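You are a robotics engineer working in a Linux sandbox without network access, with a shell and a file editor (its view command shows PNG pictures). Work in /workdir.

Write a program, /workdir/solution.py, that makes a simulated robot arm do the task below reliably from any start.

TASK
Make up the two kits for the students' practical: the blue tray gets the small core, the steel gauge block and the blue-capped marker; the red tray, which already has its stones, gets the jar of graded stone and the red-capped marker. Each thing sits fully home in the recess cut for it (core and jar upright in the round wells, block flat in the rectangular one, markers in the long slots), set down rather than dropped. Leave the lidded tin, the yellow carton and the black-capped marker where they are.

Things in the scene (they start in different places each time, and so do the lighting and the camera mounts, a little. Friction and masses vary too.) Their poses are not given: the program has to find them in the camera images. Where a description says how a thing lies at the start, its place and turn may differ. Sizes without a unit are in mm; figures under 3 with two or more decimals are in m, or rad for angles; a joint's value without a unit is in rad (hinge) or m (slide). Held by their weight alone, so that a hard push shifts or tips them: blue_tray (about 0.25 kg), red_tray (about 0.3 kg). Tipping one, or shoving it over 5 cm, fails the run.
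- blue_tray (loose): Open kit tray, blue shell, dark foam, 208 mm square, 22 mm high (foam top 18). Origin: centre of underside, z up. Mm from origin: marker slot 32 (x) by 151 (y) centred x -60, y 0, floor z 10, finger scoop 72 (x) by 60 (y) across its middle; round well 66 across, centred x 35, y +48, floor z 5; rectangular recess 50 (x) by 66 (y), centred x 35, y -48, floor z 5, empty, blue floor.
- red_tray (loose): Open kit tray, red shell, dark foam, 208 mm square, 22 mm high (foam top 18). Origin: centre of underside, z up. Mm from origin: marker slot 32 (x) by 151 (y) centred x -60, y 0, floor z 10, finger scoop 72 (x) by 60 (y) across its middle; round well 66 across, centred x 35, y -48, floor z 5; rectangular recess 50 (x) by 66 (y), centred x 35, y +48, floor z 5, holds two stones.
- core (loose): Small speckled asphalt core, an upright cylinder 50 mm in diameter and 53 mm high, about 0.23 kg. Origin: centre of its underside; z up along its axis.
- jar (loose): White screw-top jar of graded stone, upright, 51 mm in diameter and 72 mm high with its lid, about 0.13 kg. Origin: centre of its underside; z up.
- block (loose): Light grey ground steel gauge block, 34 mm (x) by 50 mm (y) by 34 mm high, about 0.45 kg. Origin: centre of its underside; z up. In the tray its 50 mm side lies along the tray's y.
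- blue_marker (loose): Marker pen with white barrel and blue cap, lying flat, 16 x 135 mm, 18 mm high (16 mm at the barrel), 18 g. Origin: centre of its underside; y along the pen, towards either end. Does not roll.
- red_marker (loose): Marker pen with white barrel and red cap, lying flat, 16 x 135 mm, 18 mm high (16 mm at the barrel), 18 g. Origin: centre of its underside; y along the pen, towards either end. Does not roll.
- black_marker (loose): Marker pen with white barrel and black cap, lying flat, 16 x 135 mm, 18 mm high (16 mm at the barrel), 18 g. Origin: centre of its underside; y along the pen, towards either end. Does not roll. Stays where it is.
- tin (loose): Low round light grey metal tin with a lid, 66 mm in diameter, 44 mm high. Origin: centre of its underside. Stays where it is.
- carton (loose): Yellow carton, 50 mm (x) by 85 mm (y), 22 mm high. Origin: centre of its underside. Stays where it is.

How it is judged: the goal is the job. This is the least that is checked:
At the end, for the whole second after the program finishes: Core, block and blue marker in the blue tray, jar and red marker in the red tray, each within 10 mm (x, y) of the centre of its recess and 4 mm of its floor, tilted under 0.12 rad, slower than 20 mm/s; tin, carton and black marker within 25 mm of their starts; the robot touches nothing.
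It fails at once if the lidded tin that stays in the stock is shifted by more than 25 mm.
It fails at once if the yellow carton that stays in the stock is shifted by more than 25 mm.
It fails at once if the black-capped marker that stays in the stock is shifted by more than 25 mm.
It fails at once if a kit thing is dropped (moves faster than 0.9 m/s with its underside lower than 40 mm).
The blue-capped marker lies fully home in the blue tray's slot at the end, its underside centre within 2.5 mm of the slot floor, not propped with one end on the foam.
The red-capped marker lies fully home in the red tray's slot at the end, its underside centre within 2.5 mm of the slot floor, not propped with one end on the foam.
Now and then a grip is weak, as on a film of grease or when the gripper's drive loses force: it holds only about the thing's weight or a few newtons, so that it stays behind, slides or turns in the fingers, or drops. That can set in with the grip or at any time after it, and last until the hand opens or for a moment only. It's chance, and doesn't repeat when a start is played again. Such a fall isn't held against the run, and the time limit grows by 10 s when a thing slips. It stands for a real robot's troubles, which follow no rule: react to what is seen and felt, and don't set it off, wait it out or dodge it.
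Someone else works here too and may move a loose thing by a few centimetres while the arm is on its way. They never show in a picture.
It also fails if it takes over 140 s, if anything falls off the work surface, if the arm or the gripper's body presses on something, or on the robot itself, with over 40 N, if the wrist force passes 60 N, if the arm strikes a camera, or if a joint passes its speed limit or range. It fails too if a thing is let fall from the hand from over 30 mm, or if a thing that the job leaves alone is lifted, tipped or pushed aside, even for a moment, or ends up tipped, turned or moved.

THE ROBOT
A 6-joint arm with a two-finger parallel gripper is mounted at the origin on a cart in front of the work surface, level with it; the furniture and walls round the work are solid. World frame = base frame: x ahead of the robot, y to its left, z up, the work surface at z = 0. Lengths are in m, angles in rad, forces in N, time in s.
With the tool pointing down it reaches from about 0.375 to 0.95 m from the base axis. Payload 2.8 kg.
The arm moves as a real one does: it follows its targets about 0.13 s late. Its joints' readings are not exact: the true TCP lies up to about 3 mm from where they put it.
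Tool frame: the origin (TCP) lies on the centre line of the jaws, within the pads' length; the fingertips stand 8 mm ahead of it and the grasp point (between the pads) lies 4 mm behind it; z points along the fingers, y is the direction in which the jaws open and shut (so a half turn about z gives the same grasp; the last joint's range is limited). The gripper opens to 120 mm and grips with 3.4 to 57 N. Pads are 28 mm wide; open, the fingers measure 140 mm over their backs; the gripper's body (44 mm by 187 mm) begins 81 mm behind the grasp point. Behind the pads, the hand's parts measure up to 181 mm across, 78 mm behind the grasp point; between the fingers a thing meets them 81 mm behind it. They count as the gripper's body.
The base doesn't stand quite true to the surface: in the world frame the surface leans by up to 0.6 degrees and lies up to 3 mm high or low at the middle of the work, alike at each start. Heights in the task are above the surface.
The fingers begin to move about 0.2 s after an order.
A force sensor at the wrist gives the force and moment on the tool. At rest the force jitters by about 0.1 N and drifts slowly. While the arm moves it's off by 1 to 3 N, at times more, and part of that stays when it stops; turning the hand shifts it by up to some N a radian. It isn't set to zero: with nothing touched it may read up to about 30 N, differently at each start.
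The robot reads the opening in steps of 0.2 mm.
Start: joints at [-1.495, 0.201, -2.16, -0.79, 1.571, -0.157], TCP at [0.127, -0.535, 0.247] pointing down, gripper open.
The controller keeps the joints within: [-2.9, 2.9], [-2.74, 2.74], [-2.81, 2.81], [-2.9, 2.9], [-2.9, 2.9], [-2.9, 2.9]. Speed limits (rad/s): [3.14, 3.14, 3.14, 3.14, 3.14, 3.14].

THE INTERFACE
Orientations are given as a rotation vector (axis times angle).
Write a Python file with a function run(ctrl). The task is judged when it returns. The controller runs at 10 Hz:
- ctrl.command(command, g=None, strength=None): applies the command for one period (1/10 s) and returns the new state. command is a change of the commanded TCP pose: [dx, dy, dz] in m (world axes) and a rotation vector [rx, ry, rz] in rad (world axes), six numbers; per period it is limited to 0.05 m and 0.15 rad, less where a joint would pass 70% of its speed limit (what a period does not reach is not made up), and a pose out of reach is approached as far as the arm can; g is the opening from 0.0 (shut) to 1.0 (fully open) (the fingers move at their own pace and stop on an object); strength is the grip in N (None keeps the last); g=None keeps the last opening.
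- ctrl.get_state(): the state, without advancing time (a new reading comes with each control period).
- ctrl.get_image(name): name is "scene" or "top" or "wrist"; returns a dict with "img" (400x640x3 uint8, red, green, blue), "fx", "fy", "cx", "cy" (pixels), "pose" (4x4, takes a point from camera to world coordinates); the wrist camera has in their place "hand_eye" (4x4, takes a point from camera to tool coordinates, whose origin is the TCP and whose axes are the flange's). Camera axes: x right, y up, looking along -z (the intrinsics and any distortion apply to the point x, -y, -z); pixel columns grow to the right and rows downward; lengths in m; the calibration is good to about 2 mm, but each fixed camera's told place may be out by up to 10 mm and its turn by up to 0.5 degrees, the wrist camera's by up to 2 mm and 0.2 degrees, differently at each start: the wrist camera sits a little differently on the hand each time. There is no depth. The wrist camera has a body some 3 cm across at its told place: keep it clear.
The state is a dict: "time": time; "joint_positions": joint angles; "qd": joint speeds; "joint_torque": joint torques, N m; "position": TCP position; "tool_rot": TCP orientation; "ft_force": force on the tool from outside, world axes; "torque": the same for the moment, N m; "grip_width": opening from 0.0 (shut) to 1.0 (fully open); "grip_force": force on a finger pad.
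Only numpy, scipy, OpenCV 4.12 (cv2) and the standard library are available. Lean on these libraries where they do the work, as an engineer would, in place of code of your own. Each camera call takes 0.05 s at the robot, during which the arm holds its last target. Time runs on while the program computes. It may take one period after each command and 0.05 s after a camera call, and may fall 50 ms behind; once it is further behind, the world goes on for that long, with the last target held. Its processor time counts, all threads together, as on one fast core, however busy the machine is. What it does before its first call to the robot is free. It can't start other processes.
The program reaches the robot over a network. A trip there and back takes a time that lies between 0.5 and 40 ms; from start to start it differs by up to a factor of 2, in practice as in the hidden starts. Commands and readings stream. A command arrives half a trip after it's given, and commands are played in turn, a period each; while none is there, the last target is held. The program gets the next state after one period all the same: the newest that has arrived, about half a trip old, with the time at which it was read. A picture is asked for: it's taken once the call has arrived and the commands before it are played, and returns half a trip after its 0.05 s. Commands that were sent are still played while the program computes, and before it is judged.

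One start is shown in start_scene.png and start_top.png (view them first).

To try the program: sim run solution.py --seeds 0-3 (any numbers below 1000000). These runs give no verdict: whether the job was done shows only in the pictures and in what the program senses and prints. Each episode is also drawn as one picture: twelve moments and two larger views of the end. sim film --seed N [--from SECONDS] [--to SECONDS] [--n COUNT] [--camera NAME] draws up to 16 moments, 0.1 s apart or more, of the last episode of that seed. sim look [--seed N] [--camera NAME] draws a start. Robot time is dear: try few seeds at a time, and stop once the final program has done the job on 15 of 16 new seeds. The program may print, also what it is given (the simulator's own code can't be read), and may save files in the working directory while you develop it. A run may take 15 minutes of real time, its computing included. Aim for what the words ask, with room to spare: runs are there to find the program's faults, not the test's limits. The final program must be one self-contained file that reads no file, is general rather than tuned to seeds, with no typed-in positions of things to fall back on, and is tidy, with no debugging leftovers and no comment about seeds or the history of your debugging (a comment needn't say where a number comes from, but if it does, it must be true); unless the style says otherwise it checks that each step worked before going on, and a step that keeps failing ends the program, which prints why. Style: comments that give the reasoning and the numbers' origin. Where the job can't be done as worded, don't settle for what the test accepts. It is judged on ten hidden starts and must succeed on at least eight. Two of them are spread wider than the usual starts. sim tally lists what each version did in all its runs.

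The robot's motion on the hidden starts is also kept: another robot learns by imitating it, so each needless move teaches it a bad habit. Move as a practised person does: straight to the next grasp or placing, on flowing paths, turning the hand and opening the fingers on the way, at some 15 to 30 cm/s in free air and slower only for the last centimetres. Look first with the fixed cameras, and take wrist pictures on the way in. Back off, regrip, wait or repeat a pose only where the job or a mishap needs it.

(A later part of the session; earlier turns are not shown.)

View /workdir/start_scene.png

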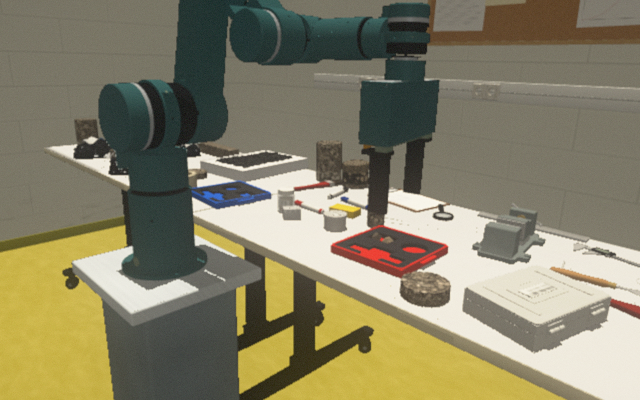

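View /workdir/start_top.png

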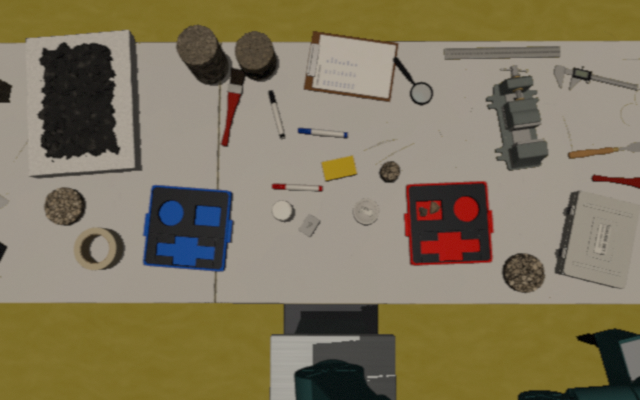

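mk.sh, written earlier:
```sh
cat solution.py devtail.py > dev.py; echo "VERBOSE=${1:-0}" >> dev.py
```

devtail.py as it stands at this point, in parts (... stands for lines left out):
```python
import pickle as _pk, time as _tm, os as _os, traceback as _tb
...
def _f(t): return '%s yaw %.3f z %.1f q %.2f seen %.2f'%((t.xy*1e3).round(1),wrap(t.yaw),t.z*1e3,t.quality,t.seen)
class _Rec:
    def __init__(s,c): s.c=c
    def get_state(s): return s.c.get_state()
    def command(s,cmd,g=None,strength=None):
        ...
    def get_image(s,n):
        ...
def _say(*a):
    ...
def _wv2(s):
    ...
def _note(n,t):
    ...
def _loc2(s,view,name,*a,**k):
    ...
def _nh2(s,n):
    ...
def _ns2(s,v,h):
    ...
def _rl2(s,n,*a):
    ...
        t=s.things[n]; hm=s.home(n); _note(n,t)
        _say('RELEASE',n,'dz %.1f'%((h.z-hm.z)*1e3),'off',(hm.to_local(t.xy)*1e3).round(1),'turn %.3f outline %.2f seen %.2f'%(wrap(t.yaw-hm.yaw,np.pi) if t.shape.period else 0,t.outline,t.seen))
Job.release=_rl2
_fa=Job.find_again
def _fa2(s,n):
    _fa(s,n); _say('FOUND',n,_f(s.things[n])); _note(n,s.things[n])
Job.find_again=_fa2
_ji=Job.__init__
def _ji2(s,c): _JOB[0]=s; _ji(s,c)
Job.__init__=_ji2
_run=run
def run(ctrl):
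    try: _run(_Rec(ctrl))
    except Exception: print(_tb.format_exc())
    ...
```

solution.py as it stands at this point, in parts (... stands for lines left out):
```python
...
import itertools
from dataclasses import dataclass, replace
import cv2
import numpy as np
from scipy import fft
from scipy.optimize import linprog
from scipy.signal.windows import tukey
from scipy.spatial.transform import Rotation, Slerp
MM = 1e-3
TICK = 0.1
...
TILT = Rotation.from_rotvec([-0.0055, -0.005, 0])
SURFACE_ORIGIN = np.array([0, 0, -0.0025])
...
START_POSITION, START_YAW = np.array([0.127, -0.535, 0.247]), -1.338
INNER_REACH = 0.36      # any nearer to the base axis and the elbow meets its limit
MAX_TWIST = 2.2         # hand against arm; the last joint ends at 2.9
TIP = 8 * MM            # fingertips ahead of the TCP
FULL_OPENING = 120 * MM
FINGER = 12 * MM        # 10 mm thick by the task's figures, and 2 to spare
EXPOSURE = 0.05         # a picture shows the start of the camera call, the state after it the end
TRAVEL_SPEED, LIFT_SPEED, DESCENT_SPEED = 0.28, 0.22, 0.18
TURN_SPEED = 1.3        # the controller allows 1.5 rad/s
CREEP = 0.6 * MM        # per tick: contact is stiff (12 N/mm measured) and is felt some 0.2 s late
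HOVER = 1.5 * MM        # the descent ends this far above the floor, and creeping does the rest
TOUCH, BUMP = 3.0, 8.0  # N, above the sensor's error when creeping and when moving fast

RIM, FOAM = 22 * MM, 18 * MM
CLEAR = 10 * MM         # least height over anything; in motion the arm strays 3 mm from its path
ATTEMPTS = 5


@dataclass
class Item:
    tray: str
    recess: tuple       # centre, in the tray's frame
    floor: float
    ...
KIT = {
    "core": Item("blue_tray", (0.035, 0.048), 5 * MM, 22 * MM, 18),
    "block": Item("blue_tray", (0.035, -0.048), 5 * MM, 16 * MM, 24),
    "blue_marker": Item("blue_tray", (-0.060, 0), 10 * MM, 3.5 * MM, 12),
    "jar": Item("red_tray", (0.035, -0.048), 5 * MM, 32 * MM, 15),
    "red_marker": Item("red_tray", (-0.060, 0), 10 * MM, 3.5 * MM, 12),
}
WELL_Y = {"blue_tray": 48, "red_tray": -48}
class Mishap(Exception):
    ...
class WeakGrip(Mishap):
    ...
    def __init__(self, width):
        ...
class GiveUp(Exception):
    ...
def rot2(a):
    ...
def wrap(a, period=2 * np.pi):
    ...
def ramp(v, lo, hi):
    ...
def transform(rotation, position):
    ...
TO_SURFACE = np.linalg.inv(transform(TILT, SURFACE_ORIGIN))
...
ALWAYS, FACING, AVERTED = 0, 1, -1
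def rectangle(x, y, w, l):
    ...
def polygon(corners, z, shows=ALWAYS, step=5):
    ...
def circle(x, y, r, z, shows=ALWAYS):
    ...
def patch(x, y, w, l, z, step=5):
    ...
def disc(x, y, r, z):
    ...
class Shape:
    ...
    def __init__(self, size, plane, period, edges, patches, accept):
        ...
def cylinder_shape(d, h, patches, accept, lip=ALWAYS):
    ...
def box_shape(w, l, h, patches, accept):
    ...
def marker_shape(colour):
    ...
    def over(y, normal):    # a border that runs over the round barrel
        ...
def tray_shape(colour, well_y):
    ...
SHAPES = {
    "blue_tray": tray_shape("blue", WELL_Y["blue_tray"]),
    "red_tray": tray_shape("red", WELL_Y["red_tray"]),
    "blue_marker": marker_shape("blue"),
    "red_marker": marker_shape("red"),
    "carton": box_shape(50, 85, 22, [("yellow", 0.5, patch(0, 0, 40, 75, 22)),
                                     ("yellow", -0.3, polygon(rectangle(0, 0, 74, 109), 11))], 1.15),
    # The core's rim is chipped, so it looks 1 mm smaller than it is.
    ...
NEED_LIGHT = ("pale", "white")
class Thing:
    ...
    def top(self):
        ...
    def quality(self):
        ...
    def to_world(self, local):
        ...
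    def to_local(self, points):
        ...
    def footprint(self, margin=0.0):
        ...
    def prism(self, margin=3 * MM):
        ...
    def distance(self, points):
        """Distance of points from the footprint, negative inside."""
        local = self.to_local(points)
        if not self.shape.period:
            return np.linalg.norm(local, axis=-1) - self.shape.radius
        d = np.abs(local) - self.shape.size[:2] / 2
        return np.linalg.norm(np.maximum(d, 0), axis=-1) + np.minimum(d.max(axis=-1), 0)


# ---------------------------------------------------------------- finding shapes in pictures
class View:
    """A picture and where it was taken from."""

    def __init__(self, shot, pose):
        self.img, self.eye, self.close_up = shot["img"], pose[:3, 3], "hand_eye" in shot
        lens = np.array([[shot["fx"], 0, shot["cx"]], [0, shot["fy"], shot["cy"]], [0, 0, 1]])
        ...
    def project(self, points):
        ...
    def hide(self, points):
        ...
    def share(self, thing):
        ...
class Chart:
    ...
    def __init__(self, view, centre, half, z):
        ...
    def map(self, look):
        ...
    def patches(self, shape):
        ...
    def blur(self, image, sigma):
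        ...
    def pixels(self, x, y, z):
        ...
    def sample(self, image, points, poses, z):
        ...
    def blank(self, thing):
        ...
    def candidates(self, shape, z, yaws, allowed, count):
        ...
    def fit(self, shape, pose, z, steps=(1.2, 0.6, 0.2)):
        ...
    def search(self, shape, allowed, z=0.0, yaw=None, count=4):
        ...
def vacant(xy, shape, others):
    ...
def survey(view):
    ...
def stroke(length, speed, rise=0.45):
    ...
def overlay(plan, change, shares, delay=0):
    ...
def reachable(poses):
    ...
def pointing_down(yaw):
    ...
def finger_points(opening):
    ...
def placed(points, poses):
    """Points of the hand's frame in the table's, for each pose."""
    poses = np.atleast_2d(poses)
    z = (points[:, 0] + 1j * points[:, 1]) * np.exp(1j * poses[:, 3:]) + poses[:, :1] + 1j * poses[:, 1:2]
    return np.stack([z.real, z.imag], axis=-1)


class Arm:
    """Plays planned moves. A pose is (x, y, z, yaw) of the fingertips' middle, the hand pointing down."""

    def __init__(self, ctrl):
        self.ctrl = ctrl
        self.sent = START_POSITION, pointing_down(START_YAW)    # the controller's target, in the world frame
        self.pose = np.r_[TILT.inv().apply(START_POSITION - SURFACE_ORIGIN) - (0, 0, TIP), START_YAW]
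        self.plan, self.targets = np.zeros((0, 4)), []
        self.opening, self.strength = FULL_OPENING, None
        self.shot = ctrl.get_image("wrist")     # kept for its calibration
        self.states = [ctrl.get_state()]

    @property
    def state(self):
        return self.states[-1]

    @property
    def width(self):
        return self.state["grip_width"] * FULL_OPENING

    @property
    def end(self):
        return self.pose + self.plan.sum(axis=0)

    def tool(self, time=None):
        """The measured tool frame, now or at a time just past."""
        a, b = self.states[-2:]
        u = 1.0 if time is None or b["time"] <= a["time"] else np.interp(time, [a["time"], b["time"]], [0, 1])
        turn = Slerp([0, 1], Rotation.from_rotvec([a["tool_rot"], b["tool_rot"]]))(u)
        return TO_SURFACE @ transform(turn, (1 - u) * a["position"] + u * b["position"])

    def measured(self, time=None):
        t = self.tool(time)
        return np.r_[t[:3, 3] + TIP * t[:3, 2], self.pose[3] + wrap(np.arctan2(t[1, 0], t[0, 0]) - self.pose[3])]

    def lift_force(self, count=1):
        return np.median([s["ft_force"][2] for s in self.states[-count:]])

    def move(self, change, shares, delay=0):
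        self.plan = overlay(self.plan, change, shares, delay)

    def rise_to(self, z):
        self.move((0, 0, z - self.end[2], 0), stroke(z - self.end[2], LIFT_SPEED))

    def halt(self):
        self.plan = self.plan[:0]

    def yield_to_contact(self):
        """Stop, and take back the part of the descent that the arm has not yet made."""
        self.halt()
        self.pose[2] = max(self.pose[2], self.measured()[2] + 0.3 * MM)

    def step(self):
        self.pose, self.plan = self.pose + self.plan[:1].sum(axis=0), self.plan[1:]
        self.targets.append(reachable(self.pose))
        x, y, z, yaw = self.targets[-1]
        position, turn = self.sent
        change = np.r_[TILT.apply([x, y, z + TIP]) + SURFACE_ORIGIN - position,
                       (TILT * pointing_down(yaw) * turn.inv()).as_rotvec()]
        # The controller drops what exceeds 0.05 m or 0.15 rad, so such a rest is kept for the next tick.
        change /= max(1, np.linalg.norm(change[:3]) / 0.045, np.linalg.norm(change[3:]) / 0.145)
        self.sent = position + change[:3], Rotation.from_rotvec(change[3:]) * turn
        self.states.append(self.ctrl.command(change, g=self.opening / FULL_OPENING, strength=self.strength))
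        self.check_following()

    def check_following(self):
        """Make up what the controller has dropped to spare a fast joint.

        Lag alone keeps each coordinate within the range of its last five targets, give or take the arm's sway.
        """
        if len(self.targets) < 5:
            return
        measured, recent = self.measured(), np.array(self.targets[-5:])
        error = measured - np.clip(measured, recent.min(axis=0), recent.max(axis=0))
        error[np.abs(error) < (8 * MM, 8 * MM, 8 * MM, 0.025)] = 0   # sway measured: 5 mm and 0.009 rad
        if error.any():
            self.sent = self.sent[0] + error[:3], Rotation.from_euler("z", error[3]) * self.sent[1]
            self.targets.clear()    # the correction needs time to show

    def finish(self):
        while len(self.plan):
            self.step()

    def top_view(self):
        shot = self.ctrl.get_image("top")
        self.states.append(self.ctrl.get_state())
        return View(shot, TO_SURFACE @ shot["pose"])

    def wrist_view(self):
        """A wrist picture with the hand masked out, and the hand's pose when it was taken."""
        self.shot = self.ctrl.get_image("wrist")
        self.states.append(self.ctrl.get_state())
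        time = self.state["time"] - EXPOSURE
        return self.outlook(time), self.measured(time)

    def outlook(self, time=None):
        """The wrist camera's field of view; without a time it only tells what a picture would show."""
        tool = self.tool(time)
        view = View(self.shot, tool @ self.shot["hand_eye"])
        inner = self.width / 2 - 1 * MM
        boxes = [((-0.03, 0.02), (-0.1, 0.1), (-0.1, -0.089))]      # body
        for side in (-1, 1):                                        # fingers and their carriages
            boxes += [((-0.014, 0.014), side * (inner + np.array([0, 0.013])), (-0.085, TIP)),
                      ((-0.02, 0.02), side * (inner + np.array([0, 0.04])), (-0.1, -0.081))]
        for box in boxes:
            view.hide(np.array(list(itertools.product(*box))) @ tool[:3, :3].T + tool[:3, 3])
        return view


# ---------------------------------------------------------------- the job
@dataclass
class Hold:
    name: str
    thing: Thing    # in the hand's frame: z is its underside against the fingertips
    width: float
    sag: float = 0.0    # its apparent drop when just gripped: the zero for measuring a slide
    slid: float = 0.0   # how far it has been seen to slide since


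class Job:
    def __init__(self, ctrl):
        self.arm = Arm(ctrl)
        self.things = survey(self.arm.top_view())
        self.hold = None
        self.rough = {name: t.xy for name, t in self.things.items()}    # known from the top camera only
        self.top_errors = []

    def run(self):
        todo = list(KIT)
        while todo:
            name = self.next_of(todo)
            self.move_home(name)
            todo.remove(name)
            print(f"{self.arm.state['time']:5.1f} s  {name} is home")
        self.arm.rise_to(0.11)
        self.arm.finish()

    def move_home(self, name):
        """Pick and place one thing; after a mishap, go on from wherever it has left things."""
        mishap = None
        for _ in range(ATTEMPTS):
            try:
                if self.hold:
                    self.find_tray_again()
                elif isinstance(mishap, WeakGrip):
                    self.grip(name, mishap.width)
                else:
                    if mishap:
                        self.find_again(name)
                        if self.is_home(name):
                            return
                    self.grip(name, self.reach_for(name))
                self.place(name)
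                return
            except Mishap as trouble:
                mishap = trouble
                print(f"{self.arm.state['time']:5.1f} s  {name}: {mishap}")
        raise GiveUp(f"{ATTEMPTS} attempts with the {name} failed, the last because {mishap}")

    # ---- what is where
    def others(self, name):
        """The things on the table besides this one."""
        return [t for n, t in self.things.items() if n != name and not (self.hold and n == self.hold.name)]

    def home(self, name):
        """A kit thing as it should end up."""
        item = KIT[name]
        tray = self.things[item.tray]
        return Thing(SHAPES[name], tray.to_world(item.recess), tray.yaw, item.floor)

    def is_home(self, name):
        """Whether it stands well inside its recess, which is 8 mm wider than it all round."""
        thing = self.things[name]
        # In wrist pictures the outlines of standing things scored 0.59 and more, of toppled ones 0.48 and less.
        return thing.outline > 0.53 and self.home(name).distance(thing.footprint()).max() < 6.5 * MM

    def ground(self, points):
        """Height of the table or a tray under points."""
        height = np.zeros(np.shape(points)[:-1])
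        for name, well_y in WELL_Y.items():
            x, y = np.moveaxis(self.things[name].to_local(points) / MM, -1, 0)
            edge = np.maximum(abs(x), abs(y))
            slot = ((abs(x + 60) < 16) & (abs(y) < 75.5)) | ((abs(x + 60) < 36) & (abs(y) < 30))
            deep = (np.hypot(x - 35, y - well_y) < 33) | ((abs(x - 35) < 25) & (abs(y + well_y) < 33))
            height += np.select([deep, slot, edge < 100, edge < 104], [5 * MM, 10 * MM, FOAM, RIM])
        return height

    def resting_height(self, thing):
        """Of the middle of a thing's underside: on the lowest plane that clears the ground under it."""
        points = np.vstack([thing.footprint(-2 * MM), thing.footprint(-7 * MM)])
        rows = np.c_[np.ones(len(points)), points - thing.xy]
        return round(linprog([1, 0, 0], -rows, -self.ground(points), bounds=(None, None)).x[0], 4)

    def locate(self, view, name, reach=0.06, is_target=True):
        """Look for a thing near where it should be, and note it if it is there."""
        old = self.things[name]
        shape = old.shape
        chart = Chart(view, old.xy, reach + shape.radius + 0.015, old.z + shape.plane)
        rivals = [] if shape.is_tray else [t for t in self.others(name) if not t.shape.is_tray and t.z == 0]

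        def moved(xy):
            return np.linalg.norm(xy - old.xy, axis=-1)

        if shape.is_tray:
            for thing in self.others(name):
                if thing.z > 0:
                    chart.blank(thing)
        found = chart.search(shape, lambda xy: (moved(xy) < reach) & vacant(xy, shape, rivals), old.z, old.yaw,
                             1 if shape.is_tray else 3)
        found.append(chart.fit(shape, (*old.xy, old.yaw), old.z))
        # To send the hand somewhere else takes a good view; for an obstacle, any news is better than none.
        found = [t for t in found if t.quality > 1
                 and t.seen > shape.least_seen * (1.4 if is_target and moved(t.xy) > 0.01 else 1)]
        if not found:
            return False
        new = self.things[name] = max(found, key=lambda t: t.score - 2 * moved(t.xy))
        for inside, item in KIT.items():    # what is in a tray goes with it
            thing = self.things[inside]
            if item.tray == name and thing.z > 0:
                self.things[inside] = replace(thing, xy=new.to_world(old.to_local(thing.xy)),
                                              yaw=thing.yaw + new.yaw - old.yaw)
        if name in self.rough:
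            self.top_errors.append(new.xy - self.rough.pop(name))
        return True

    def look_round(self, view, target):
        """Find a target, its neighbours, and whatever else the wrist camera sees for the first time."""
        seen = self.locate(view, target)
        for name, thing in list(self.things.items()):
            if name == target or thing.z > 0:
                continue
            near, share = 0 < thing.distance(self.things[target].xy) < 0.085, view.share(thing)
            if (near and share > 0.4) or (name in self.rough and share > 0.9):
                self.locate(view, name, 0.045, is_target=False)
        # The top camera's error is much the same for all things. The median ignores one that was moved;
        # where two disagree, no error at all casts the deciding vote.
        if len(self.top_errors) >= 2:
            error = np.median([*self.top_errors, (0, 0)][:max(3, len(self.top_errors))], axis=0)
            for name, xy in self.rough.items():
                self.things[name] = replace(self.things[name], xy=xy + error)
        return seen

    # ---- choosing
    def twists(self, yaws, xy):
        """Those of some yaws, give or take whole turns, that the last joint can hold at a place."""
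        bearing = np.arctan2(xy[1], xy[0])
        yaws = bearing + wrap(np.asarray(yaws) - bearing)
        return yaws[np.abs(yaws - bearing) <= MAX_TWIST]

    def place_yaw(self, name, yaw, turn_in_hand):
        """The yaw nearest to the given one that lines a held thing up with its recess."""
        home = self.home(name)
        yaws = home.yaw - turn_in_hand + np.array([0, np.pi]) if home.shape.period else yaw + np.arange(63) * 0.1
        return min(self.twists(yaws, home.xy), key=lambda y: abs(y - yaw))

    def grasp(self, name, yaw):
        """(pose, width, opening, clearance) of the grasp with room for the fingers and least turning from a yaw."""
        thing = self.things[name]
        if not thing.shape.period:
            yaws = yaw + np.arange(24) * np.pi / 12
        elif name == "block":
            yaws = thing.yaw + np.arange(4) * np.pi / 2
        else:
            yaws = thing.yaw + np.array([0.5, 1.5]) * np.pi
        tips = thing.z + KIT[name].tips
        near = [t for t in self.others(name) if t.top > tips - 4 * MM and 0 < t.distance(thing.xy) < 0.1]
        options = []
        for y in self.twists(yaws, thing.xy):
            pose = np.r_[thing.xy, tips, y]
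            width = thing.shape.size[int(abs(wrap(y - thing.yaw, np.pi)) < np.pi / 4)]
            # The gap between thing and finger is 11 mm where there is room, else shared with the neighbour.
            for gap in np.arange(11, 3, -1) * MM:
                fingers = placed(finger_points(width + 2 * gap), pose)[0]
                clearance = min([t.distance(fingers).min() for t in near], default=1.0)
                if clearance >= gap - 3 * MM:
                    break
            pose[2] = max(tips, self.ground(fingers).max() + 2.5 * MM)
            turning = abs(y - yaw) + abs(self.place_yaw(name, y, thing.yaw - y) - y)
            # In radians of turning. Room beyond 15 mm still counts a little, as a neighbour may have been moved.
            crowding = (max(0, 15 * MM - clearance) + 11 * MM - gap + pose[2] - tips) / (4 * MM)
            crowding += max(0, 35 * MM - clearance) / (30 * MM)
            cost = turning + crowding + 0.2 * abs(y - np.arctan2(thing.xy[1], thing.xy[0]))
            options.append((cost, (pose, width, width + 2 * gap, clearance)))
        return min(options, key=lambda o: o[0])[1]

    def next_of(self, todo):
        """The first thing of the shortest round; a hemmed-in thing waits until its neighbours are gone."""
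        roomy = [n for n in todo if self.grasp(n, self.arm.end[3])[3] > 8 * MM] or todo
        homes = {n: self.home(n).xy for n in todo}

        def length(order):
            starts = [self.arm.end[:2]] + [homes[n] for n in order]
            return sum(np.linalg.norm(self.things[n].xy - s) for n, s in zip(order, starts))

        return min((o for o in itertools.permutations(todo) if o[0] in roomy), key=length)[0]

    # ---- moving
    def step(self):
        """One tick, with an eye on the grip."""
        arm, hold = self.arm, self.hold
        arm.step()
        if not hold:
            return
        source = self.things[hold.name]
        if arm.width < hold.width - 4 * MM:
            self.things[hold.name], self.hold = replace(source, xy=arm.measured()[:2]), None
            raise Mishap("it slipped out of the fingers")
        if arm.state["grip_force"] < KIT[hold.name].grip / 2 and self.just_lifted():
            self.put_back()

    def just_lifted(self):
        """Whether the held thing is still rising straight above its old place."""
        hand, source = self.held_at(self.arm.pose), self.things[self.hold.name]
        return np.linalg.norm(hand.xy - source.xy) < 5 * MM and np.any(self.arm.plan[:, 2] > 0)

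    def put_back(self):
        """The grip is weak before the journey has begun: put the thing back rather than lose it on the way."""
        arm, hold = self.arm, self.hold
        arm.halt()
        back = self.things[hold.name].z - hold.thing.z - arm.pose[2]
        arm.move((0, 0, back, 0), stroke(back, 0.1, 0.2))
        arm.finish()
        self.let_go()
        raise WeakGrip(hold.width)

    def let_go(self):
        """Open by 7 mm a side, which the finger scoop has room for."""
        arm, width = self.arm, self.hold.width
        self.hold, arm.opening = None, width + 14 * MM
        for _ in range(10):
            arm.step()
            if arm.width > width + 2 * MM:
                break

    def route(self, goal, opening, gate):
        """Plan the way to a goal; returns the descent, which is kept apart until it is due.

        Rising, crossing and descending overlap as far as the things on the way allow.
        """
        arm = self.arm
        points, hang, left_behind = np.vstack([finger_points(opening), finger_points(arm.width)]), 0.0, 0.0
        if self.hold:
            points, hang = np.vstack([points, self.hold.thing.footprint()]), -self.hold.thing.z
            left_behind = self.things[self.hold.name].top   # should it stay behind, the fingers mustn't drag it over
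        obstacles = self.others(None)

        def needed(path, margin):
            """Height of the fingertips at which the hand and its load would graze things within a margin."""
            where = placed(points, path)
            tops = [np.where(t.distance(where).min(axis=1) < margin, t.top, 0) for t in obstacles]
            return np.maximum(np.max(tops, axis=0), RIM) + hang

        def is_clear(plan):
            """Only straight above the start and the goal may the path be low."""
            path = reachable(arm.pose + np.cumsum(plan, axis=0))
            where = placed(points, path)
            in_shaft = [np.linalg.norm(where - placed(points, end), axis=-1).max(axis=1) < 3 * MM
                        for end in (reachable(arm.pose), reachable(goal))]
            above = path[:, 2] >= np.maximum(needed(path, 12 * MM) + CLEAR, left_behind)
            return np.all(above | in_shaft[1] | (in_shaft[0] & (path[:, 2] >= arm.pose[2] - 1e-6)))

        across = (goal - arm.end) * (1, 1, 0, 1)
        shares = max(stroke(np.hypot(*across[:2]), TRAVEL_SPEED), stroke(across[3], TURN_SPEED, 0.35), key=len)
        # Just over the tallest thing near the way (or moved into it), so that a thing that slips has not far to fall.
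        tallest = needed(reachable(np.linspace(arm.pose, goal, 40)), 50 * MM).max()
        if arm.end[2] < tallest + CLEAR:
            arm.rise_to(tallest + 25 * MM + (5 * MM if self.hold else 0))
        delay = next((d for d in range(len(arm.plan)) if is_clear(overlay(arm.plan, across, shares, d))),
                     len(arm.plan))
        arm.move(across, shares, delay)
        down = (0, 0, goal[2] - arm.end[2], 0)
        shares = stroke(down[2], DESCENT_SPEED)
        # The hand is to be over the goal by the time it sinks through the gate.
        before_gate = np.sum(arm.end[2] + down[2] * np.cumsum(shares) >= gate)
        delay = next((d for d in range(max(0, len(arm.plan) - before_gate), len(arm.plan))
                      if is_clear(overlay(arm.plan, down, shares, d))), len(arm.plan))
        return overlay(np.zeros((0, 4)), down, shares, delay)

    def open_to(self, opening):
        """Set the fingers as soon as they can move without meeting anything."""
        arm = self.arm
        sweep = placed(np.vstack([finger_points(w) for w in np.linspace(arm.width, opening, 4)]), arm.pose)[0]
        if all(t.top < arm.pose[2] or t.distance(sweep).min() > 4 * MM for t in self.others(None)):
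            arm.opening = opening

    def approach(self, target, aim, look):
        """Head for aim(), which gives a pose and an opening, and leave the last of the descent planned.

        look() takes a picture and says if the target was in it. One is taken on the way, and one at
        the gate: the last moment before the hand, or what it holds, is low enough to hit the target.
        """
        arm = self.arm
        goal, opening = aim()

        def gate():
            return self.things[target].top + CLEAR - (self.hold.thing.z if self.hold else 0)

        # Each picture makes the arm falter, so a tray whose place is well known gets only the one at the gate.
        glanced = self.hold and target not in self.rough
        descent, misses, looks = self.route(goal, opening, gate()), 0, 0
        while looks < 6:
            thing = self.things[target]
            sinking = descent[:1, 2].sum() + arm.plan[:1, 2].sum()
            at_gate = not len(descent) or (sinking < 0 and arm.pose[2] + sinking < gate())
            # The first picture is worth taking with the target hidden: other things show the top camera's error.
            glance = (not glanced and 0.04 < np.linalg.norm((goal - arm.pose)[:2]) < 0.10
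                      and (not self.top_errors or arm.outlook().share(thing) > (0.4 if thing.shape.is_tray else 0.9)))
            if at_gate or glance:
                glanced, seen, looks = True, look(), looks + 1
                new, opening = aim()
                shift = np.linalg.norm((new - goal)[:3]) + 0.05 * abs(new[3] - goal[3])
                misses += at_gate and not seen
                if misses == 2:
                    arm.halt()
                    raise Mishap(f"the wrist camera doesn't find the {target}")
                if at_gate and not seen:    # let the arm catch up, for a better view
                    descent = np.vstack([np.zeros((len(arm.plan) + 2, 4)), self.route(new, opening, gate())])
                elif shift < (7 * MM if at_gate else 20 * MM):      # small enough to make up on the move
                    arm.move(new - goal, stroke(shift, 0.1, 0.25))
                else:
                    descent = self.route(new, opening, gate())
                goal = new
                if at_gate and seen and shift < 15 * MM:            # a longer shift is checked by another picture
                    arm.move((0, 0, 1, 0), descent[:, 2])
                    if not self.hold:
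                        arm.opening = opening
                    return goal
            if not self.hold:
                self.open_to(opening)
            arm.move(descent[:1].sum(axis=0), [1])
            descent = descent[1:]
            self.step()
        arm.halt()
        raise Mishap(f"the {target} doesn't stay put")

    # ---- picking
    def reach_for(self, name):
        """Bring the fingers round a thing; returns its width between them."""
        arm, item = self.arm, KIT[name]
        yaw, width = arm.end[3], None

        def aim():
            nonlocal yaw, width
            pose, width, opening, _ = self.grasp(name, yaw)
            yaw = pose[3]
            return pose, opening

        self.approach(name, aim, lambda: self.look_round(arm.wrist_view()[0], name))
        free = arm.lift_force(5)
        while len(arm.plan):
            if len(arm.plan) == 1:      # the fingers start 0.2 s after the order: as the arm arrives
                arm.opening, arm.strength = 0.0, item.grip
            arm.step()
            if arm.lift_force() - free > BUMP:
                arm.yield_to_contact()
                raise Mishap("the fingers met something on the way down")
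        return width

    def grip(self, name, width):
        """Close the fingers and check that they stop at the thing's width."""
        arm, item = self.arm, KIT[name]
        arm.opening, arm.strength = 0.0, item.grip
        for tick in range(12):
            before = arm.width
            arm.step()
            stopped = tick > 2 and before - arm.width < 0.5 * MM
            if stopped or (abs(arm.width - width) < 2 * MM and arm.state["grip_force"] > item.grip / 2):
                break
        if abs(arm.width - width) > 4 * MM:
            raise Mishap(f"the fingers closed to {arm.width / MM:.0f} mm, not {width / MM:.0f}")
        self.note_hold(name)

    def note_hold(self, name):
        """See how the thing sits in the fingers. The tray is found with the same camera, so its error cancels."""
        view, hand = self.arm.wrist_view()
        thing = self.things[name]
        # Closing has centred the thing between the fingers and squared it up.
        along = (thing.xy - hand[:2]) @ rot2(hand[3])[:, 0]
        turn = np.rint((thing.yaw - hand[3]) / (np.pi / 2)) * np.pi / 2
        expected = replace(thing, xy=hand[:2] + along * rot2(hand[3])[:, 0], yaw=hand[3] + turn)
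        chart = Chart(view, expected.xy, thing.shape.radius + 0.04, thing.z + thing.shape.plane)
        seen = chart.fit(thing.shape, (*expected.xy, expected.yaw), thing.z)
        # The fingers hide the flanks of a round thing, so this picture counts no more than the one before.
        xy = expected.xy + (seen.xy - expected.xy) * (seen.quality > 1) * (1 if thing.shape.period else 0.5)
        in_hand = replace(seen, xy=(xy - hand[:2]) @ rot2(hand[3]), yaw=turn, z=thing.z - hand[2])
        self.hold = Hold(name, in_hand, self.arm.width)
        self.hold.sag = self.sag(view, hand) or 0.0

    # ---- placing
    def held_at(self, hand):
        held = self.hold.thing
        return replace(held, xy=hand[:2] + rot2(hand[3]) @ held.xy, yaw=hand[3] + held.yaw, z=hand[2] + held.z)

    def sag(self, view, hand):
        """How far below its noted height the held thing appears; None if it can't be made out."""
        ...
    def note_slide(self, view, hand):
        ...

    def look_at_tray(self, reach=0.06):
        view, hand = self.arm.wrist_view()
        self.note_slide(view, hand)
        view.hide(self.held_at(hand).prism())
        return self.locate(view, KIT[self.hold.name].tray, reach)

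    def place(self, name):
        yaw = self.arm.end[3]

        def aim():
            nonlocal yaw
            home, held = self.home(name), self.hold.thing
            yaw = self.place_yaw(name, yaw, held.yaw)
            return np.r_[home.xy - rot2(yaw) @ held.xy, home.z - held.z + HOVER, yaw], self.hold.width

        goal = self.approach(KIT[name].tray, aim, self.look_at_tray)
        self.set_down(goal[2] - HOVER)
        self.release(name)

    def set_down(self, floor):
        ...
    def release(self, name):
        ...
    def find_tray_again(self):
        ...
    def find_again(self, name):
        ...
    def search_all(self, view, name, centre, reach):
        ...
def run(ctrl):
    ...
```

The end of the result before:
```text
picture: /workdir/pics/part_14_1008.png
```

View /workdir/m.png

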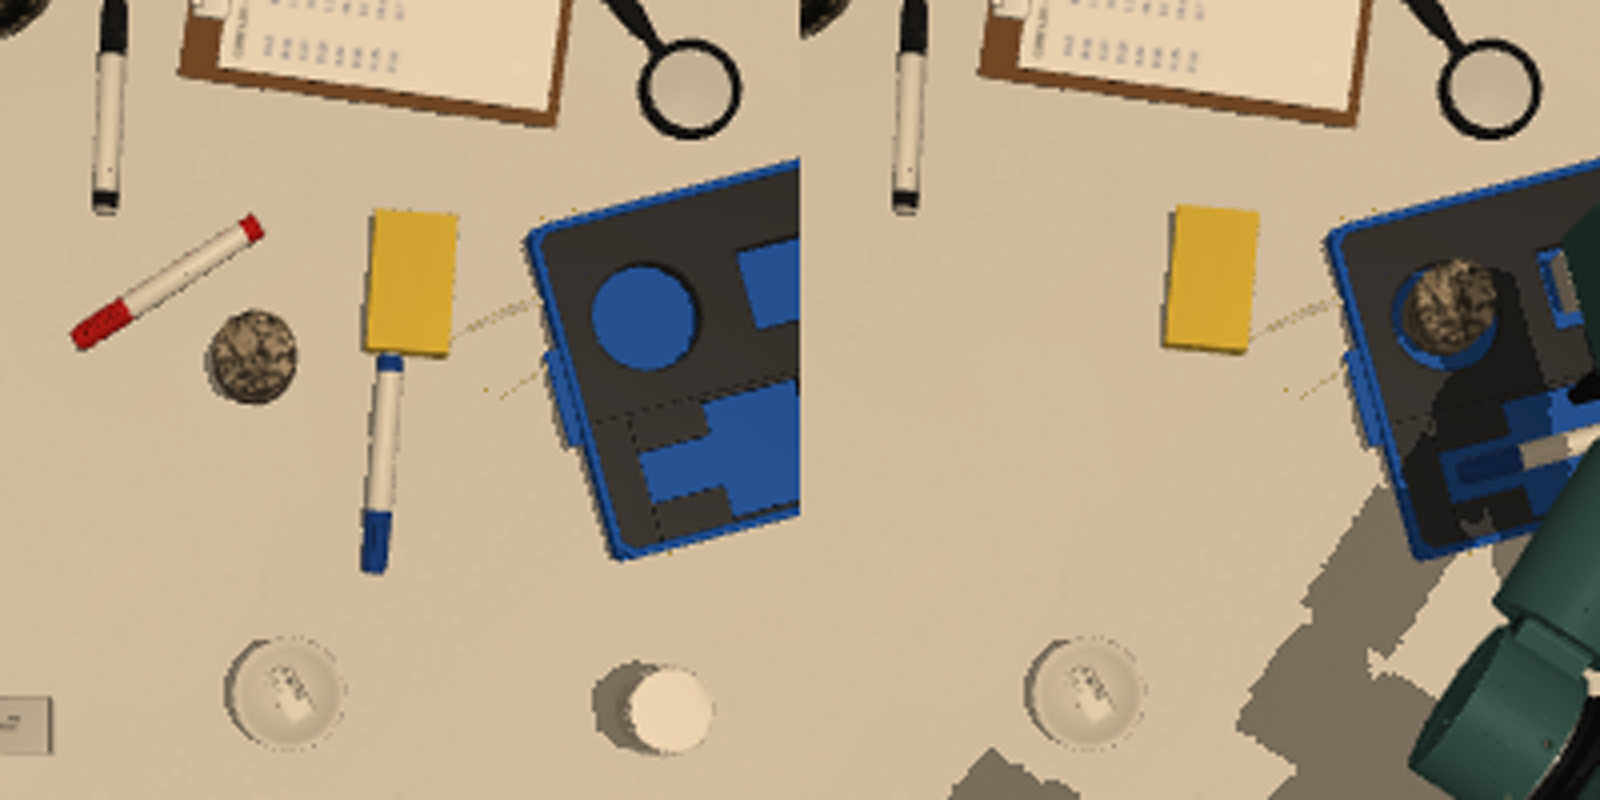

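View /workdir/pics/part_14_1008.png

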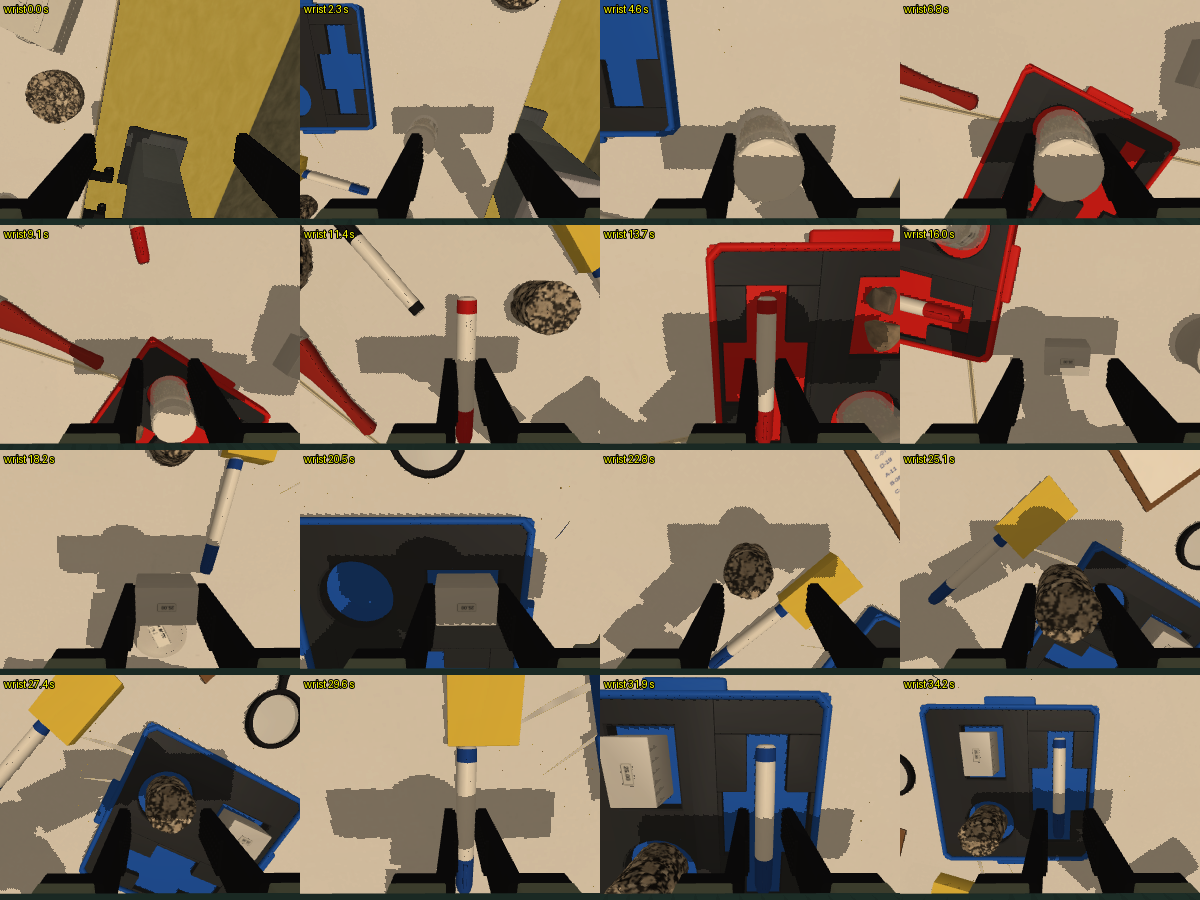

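```bash
cd /workdir && sim film --seed 1008 --from 29.0 --to 30.5 --n 16 --camera wrist; sim film --seed 1008 --from 2 --to 2.1 --n 1 --camera top;  python3 -c "
import cv2,numpy as np
for f,im in (('0',cv2.imread('pics/part_12_1008.png')),('2',cv2.imread('pics/part_16_1008.png')),('end',cv2.imread('pics/film_31_1008.png')[675:,600:])):
    a=im[130:190,310:355].astype(float); w=np.clip((a[...,2]-a[...,0]-80)/50,0,1); y,x=np.mgrid[:60,:45]; print(f,(w*x).sum()/w.sum(),(w*y).sum()/w.sum())"
```

View /workdir/pics/part_15_1008.png

```text
picture: /workdir/pics/part_15_1008.png
picture: /workdir/pics/part_16_1008.png
0 22.561380612556576 29.978535528836805
2 22.561380612556576 29.978535528836805
end 22.64678810058499 28.899803155063903
```

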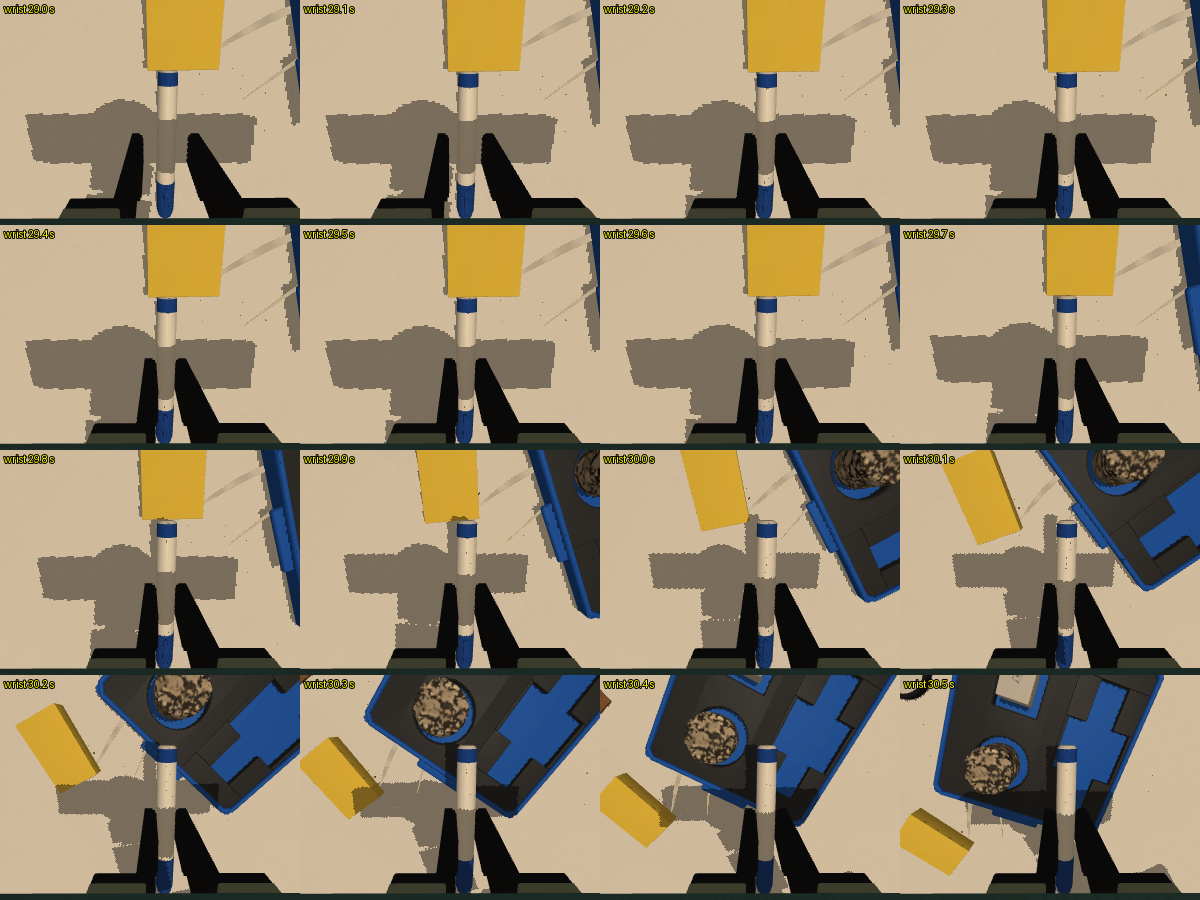

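```bash
cd /workdir && cat t7.py | head -40; ls looks | head -3; ls looks | wc -l
```

```text
from solution import *
import pickle,glob
for g in sorted(glob.glob('data/r*.pkl'))[3:]:
    L=[e for e in pickle.load(open(g,'rb')) if e[0]=='cmd']; T=reachable([e[4] for e in L]); E=[]
    for i in range(4,len(L)):
        s=L[i][3]; t=TO_SURFACE@transform(Rotation.from_rotvec(s['tool_rot']),s['position']); m=np.r_[t[:3,3]+TIP*t[:3,2],T[i,3]+wrap(np.arctan2(t[1,0],t[0,0])-T[i,3])]
        r=T[i-4:i+1]; E.append(abs(m-np.clip(m,r.min(0),r.max(0))))
    print(g,(np.max(E,0)*1e3).round(1),'max turn/tick %.3f'%max(np.linalg.norm(e[1][3:]) for e in L))
top_1.png
top_10.png
top_11.png
96
```

```bash
cd /workdir && cat bench.py; cat tv.py | head -30
```

```text
from show import *
import glob,re
cv2.setNumThreads(1)
def cases(tags):
    C=[]
    for tag in tags:
        V=views(tag); txt=open(f'data/r{tag}.txt').read()
        for n in SHAPES:
            if 'tray' in n: continue
            m=re.search(r'([\d.]+) HOLD '+n,txt); tend=float(m.group(1))-0.05 if m else 1e9
            S=[(e[6],xy,yaw) for v,e in V if e[6]<tend for nn,xy,yaw,z,q,seen in e[7] if nn==n]
            if not S: continue
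            gt=S[-1]; t0=0
            if any(np.linalg.norm(s[1]-gt[1])>0.012 for s in S) or n=='core': t0=min(s[0] for s in S if np.linalg.norm(s[1]-gt[1])<0.012)-0.01
            th=Thing(SHAPES[n],gt[1],gt[2])
            for v,e in V:
                if t0<=e[6]<tend and v.share(th)>0.85 and np.linalg.norm(e[4][:2]-th.xy)<0.14:
                    held=[x for x in re.findall(r'([\d.]+) (HOLD|RELEASE)',txt) if float(x[0])<=e[6]+0.01]
                    if held and (held[-1][1]=='HOLD') and np.linalg.norm(e[4][:2]-th.xy)<0.09: continue
                    C.append((tag,e[6],n,v,th))
    return C
if __name__=='__main__':
    tags=[g[6:-4] for g in sorted(glob.glob('data/r*.pkl'))][1:]
    R={};bad=[]
    for tag,t,n,v,th in cases(tags):
        sh=SHAPES[n]; c=Chart(v,th.xy,0.075+sh.radius,sh.plane)
        F=c.search(sh,lambda xy:np.linalg.norm(xy-th.xy,axis=1)<0.06,0,th.yaw,6)
        d=[np.linalg.norm(f.xy-th.xy) for f in F]
        tr=c.fit(sh,(*th.xy,th.yaw),0); rank=min([i for i,x in enumerate(d) if x<0.007],default=9)
        fa=max([f for f,x in zip(F,d) if x>0.008],key=lambda f:f.score,default=None)
        R.setdefault(n,[]).append((tr.quality,fa.quality if fa else 0,rank,np.linalg.norm(tr.xy-th.xy)*1e3))
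        if tr.quality<1.05 or rank>2 or (fa and fa.score>tr.score-0.05):
            im=v.img[...,::-1].copy(); draw(im,v,tr,(0,255,0)); 
            if fa: draw(im,v,fa,(0,0,255))
            cv2.putText(im,'%s %s %.1f true %.2f false %.2f rank %d'%(tag,n,t,tr.quality,fa.quality if fa else 0,rank),(5,20),0,0.55,(0,255,255),2); bad.append(im)
    for n,r in R.items():
        r=np.array(r); print(n,len(r),'true',np.percentile(r[:,0],[0,5,50]).round(2),'false',np.percentile(r[:,1],[50,95,100]).round(2),'margin',np.sort(r[:,0]-r[:,1])[:3].round(2),'rank',np.bincount(r[:,2].astype(int)),'err',np.percentile(r[:,3],[50,95]).round(1))
    print(len(bad))
    if bad: sheet(bad[:15])
from solution import *
import pickle,time,sys,glob
cv2.setNumThreads(1)
out,log=pickle.load(open('data/p1.pkl','rb'))
top=out[0][1]
def draw(img,view,s,col,off=(0,0)):
    e=s.shape.edges; e=e[(e[:,4]!=1)]
    P=np.c_[s.to_world(e[:,:2]),e[:,2]+s.z]
    for u in view.project(P)-off: cv2.circle(img,tuple(np.rint(u).astype(int)),0,col,-1)
if __name__=='__main__':
  ims=[]; a=int(sys.argv[1])
  for s in range(a,a+48):
    im=cv2.imread(f'looks/top_{s}.png'); shot=dict(top,img=im[...,::-1].copy())
    t=time.process_time(); v=View(shot,top["pose"]); F=survey(v); print(s,'%.2f'%(time.process_time()-t),' '.join('%s %.2f'%(n[:5],f.quality) for n,f in F.items()))
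    c=im[60:310,150:490].copy()
    for n,f in F.items(): draw(c,v,f,{'jar':(0,255,0),'tin':(255,0,255),'block':(0,0,255)}.get(n,(255,255,0)),(150,60))
    cv2.putText(c,str(s),(5,15),0,0.5,(0,0,0)); ims.append(c)
  for j in (0,1): cv2.imwrite(f'm{j}.png',np.vstack([np.hstack(ims[24*j+i:24*j+i+6]) for i in range(0,24,6)]))
```

```bash
cd /workdir && cp solution.py sol_v13.bak && python3 - <<'E'
s=open('solution.py').read()
s=s.replace('''        return np.linalg.norm(np.maximum(d, 0), axis=-1) + np.minimum(d.max(axis=-1), 0)

''','''        return np.linalg.norm(np.maximum(d, 0), axis=-1) + np.minimum(d.max(axis=-1), 0)

    def gap_to(self, other):
        """The gap between two footprints, and the direction in which this one widens it fastest."""
        angles = np.radians(np.arange(360))
        ways = np.array([np.cos(angles), np.sin(angles)])
        gaps = (self.footprint() @ ways).min(axis=0) - (other.footprint() @ ways).max(axis=0)
        return gaps.max(), ways[:, gaps.argmax()]

''')
s=s.replace('''    def place(self, name):
        yaw = self.arm.end[3]
''','''    def ease_away(self, name):
        """Draw a thing clear of a neighbour that it all but touches, or the arm's sway in lifting would nudge that."""
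        thing, shift = self.things[name], np.zeros(2)
        for other in self.others(name):
            if other.top > thing.z and 0 < other.distance(thing.xy) < 0.1:
                gap, away = thing.gap_to(other)
                shift += away * np.clip(ELBOW_ROOM - gap, 0, ELBOW_ROOM)
        if np.linalg.norm(shift) > 2 * MM:
            self.things[name] = replace(thing, xy=thing.xy + shift)
            self.arm.move((*shift, 1 * MM, 0), [0.5, 0.5])
            while len(self.arm.plan):
                self.step()

    def place(self, name):
        yaw = self.arm.end[3]
''')
s=s.replace('''        self.note_hold(name)

    def note_hold''','''        self.note_hold(name)
        self.ease_away(name)

    def note_hold''')
s=s.replace('''ATTEMPTS = 5
''','''ELBOW_ROOM = 7 * MM     # beside a thing as it is lifted: those 3 mm, and the error in two things' places
ATTEMPTS = 5
''')
# keep ease_away with the picking methods
a=s.index('    def ease_away'); b=s.index('    def place(self, name)')
body=s[a:b]; s=s[:a]+s[b:]
s=s.replace('    # ---- placing\n',body+'    # ---- placing\n')
open('solution.py','w').write(s)
E
awk 'length>120' solution.py; cat > t8.py <<'E'
from tv import *
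G=[]
for f in sorted(glob.glob('looks/top_*.png')):
    im=cv2.imread(f); F=survey(View(dict(top,img=im[...,::-1].copy()),top["pose"]))
    for n in KIT:
        for m in F:
            if m!=n:
                g=F[n].gap_to(F[m])[0]*1e3
                if g<12: G.append((round(g,1),f[10:-4],n,m))
for g in sorted(G): print(g)
E
python3 t8.py
```

```text
(np.float64(-1.9), '12', 'blue_marker', 'carton')
(np.float64(-1.1), '72', 'red_marker', 'carton')
(np.float64(0.4), '55', 'blue_marker', 'carton')
(np.float64(1.1), '88', 'red_marker', 'tin')
(np.float64(1.2), '96', 'blue_marker', 'carton')
(np.float64(1.6), '14', 'red_marker', 'carton')
(np.float64(2.4), '87', 'red_marker', 'carton')
(np.float64(2.6), '59', 'blue_marker', 'carton')
(np.float64(3.4), '50', 'red_marker', 'tin')
(np.float64(3.6), '11', 'red_marker', 'carton')
(np.float64(4.4), '71', 'red_marker', 'carton')
(np.float64(4.5), '59', 'red_marker', 'carton')
(np.float64(4.6), '77', 'block', 'blue_marker')
(np.float64(4.6), '77', 'blue_marker', 'block')
(np.float64(4.7), '86', 'blue_marker', 'tin')
(np.float64(5.2), '49', 'blue_marker', 'carton')
(np.float64(5.7), '88', 'blue_marker', 'carton')
(np.float64(6.6), '13', 'red_marker', 'tin')
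(np.float64(7.5), '54', 'blue_marker', 'carton')
(np.float64(7.7), '3', 'red_marker', 'tin')
(np.float64(8.6), '75', 'core', 'red_marker')
(np.float64(8.6), '75', 'red_marker', 'core')
(np.float64(9.0), '62', 'blue_marker', 'carton')
(np.float64(9.1), '31', 'red_marker', 'carton')
(np.float64(9.3), '39', 'blue_marker', 'carton')
(np.float64(9.9), '1', 'blue_marker', 'tin')
(np.float64(10.1), '37', 'red_marker', 'carton')
(np.float64(10.1), '44', 'jar', 'tin')
```

```bash
cd /workdir && python3 - <<'E'
s=open('solution.py').read()
s=s.replace('''        thing, shift = self.things[name], np.zeros(2)
''','''        thing, shift = self.held_at(self.arm.measured()), np.zeros(2)
''')
s=s.replace('''            self.things[name] = replace(thing, xy=thing.xy + shift)
            self.arm.move((*shift, 1 * MM, 0), [0.5, 0.5])
            while len(self.arm.plan):
                self.step()
''','''            self.things[name] = replace(self.things[name], xy=thing.xy + shift)
            self.arm.move((*shift, 1 * MM, 0), [0.5, 0.5])
            self.arm.finish()
''')
open('solution.py','w').write(s)
t=open('devtail.py').read()
t=t.replace("_ji=Job.__init__","""_ea=Job.ease_away
def _ea2(s,n):
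    p=s.arm.pose.copy(); th=s.held_at(s.arm.measured()); g=min((th.gap_to(o)[0]*1e3,k) for k,o in s.things.items() if k!=n); _ea(s,n)
    if g[0]<12: _say('EASE',n,'gap %.1f %s'%g,((s.arm.pose-p)*1e3).round(1))
Job.ease_away=_ea2
_ji=Job.__init__""")
open('devtail.py','w').write(t)
E
grep -n "def ease_away" -A14 solution.py; sh mk.sh 0; sim run dev.py --seeds 1008,12,88; sim tally | tail -1
```

```text
1002:    def ease_away(self, name):
1003-        """Draw a thing clear of a neighbour that it all but touches, or the arm's sway in lifting would nudge that."""
1004-        thing, shift = self.held_at(self.arm.measured()), np.zeros(2)
1005-        for other in self.others(name):
1006-            if other.top > thing.z and 0 < other.distance(thing.xy) < 0.1:
1007-                gap, away = thing.gap_to(other)
1008-                shift += away * np.clip(ELBOW_ROOM - gap, 0, ELBOW_ROOM)
1009-        if np.linalg.norm(shift) > 2 * MM:
1010-            self.things[name] = replace(self.things[name], xy=thing.xy + shift)
1011-            self.arm.move((*shift, 1 * MM, 0), [0.5, 0.5])
1012-            self.arm.finish()
1013-
1014-    # ---- placing
1015-    def held_at(self, hand):
1016-        held = self.hold.thing
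seed 1008: ran (39.27 s, 0.97 s of it while the program computed)
  peaks (forces smoothed over 0.04 s; joint_speed as a share of its limit): {'wrist_N': 10.09, 'joint_speed': 0.44}; upsets: ['core was moved 19 mm at 5.1 s']
  printed:
      7.9 s  jar is home
     14.3 s  red_marker is home
     21.0 s  block is home
     24.7 s  core: it slipped out of the fingers
     30.1 s  core is home
     33.8 s  blue_marker: the grip was weak
     37.0 s  blue_marker is home
    log 221154822
      2.28   locate jar False  d 0.0
      2.28   locate blue_marker True [558.8 -43.7] yaw 1.455 z 0.0 q 1.53 seen 1.00 d 8.2
      2.87   locate jar True [ 404.5 -199.7] yaw 0.000 z 0.0 q 1.19 seen 1.00 d 7.3
      7.93 RELEASE jar dz -0.0 off [ 1.7 -0.6] turn 0.000 outline 0.75 seen 0.81
      9.82   locate core True [632.4  27.9] yaw 0.000 z 0.0 q 1.46 seen 1.00 d 13.7
     14.28 RELEASE red_marker dz 0.1 off [2.  1.2] turn 0.000 outline 0.84 seen 0.95
     20.96 RELEASE block dz 0.0 off [ 1.3 -2.6] turn 0.001 outline 0.86 seen 0.98
     22.34   locate blue_marker True [553.8 -39. ] yaw 1.470 z 0.0 q 1.53 seen 1.00 d 6.9
     25.25 FOUND core [635.   24.7] yaw 0.000 z -0.0 q 1.54 seen 1.00
     30.09 RELEASE core dz 0.0 off [ 0.7 -1.5] turn 0.000 outline 0.64 seen 0.92
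     33.17 EASE blue_marker gap 0.2 carton [-6.7  0.6  1.   0. ]
     34.26 EASE blue_marker gap 7.0 carton [0. 0. 0. 0.]
     37.03 RELEASE blue_marker dz -0.5 off [ 0.3 -2.6] turn 0.004 outline 0.84 seen 0.95
seed 12: ran (37.42 s, 1.15 s of it while the program computed)
  peaks (forces smoothed over 0.04 s; joint_speed as a share of its limit): {'wrist_N': 12.16, 'joint_speed': 0.3}
  printed:
      7.7 s  block is home
     14.2 s  jar is home
     21.8 s  red_marker is home
     28.9 s  blue_marker is home
     35.2 s  core is home
    log 221138544
      2.76   locate carton True [617.4 -87.8] yaw 2.419 z 0.0 q 1.46 seen 1.00 d 8.4
      2.76   locate tin True [364.4 -97.4] yaw 0.000 z 0.0 q 1.37 seen 1.00 d 11.5
      5.96   locate blue_tray False  d 0.0
      7.70 RELEASE block dz 0.1 off [2.3 1. ] turn 0.000 outline 0.91 seen 1.00
     14.25 RELEASE jar dz 0.0 off [ 1.4 -2.4] turn 0.000 outline 0.71 seen 0.84
     21.81 RELEASE red_marker dz 0.1 off [ 1.3 -1.5] turn 0.001 outline 0.86 seen 0.95
     25.16 EASE blue_marker gap 0.5 carton [4.4 4.9 1.  0. ]
     28.88 RELEASE blue_marker dz 0.1 off [1.8 0.4] turn 0.000 outline 0.82 seen 0.93
     35.18 RELEASE core dz 0.1 off [ 0.8 -0.1] turn 0.000 outline 0.64 seen 0.92
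seed 88: ran (35.41 s, 0.42 s of it while the program computed)
  peaks (forces smoothed over 0.04 s; joint_speed as a share of its limit): {'wrist_N': 11.12, 'joint_speed': 0.44}; upsets: ['core was moved 24 mm at 2.2 s']
  printed:
      8.2 s  jar is home
     15.4 s  blue_marker is home
     20.5 s  core is home
     27.1 s  red_marker is home
     33.2 s  block is home
    log 221139575
      2.23   locate jar False  d 0.0
      2.23   locate blue_tray True [ 520.1 -300.2] yaw 0.123 z 0.0 q 2.16 seen 0.94 d 13.0
      2.92   locate jar True [ 404.8 -145.7] yaw 0.000 z 0.0 q 1.19 seen 1.00 d 14.3
      2.92   locate core True [434.4 -85.2] yaw 0.000 z 0.0 q 1.41 seen 1.00 d 32.5
      8.21 RELEASE jar dz -0.1 off [2.5 1.1] turn 0.000 outline 0.67 seen 0.85
      9.60   locate block True [443.  132.9] yaw 2.483 z 0.0 q 1.51 seen 1.00 d 6.1
     10.99   locate block False  d 0.0
     11.84 EASE blue_marker gap 7.6 carton [0. 0. 0. 0.]
     15.44 RELEASE blue_marker dz 0.1 off [ 0.3 -2.6] turn -0.005 outline 0.80 seen 0.94
     20.52 RELEASE core dz 0.1 off [ 1.4 -0.3] turn 0.000 outline 0.64 seen 0.93
     22.22   locate tin True [ 696.7 -148.9] yaw 0.000 z 0.0 q 1.29 seen 0.60 d 6.6
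     23.21 EASE red_marker gap 5.0 tin [-0.8  1.9  1.   0. ]
     27.09 RELEASE red_marker dz 0.0 off [2. 1.] turn -0.002 outline 0.83 seen 0.95
     28.69   locate carton True [492.5  26.5] yaw 2.383 z 0.0 q 1.20 seen 0.51 d 8.2
     33.17 RELEASE block dz 0.1 off [ 0.9 -0.9] turn -0.001 outline 0.90 seen 0.99
seed 12 drawn, picture: /workdir/pics/film_40_12.png
seed 88 drawn, picture: /workdir/pics/film_40_88.png
seed 1008 drawn, picture: /workdir/pics/film_40_1008.png
3 run
The program as it stands hasn't run.
```

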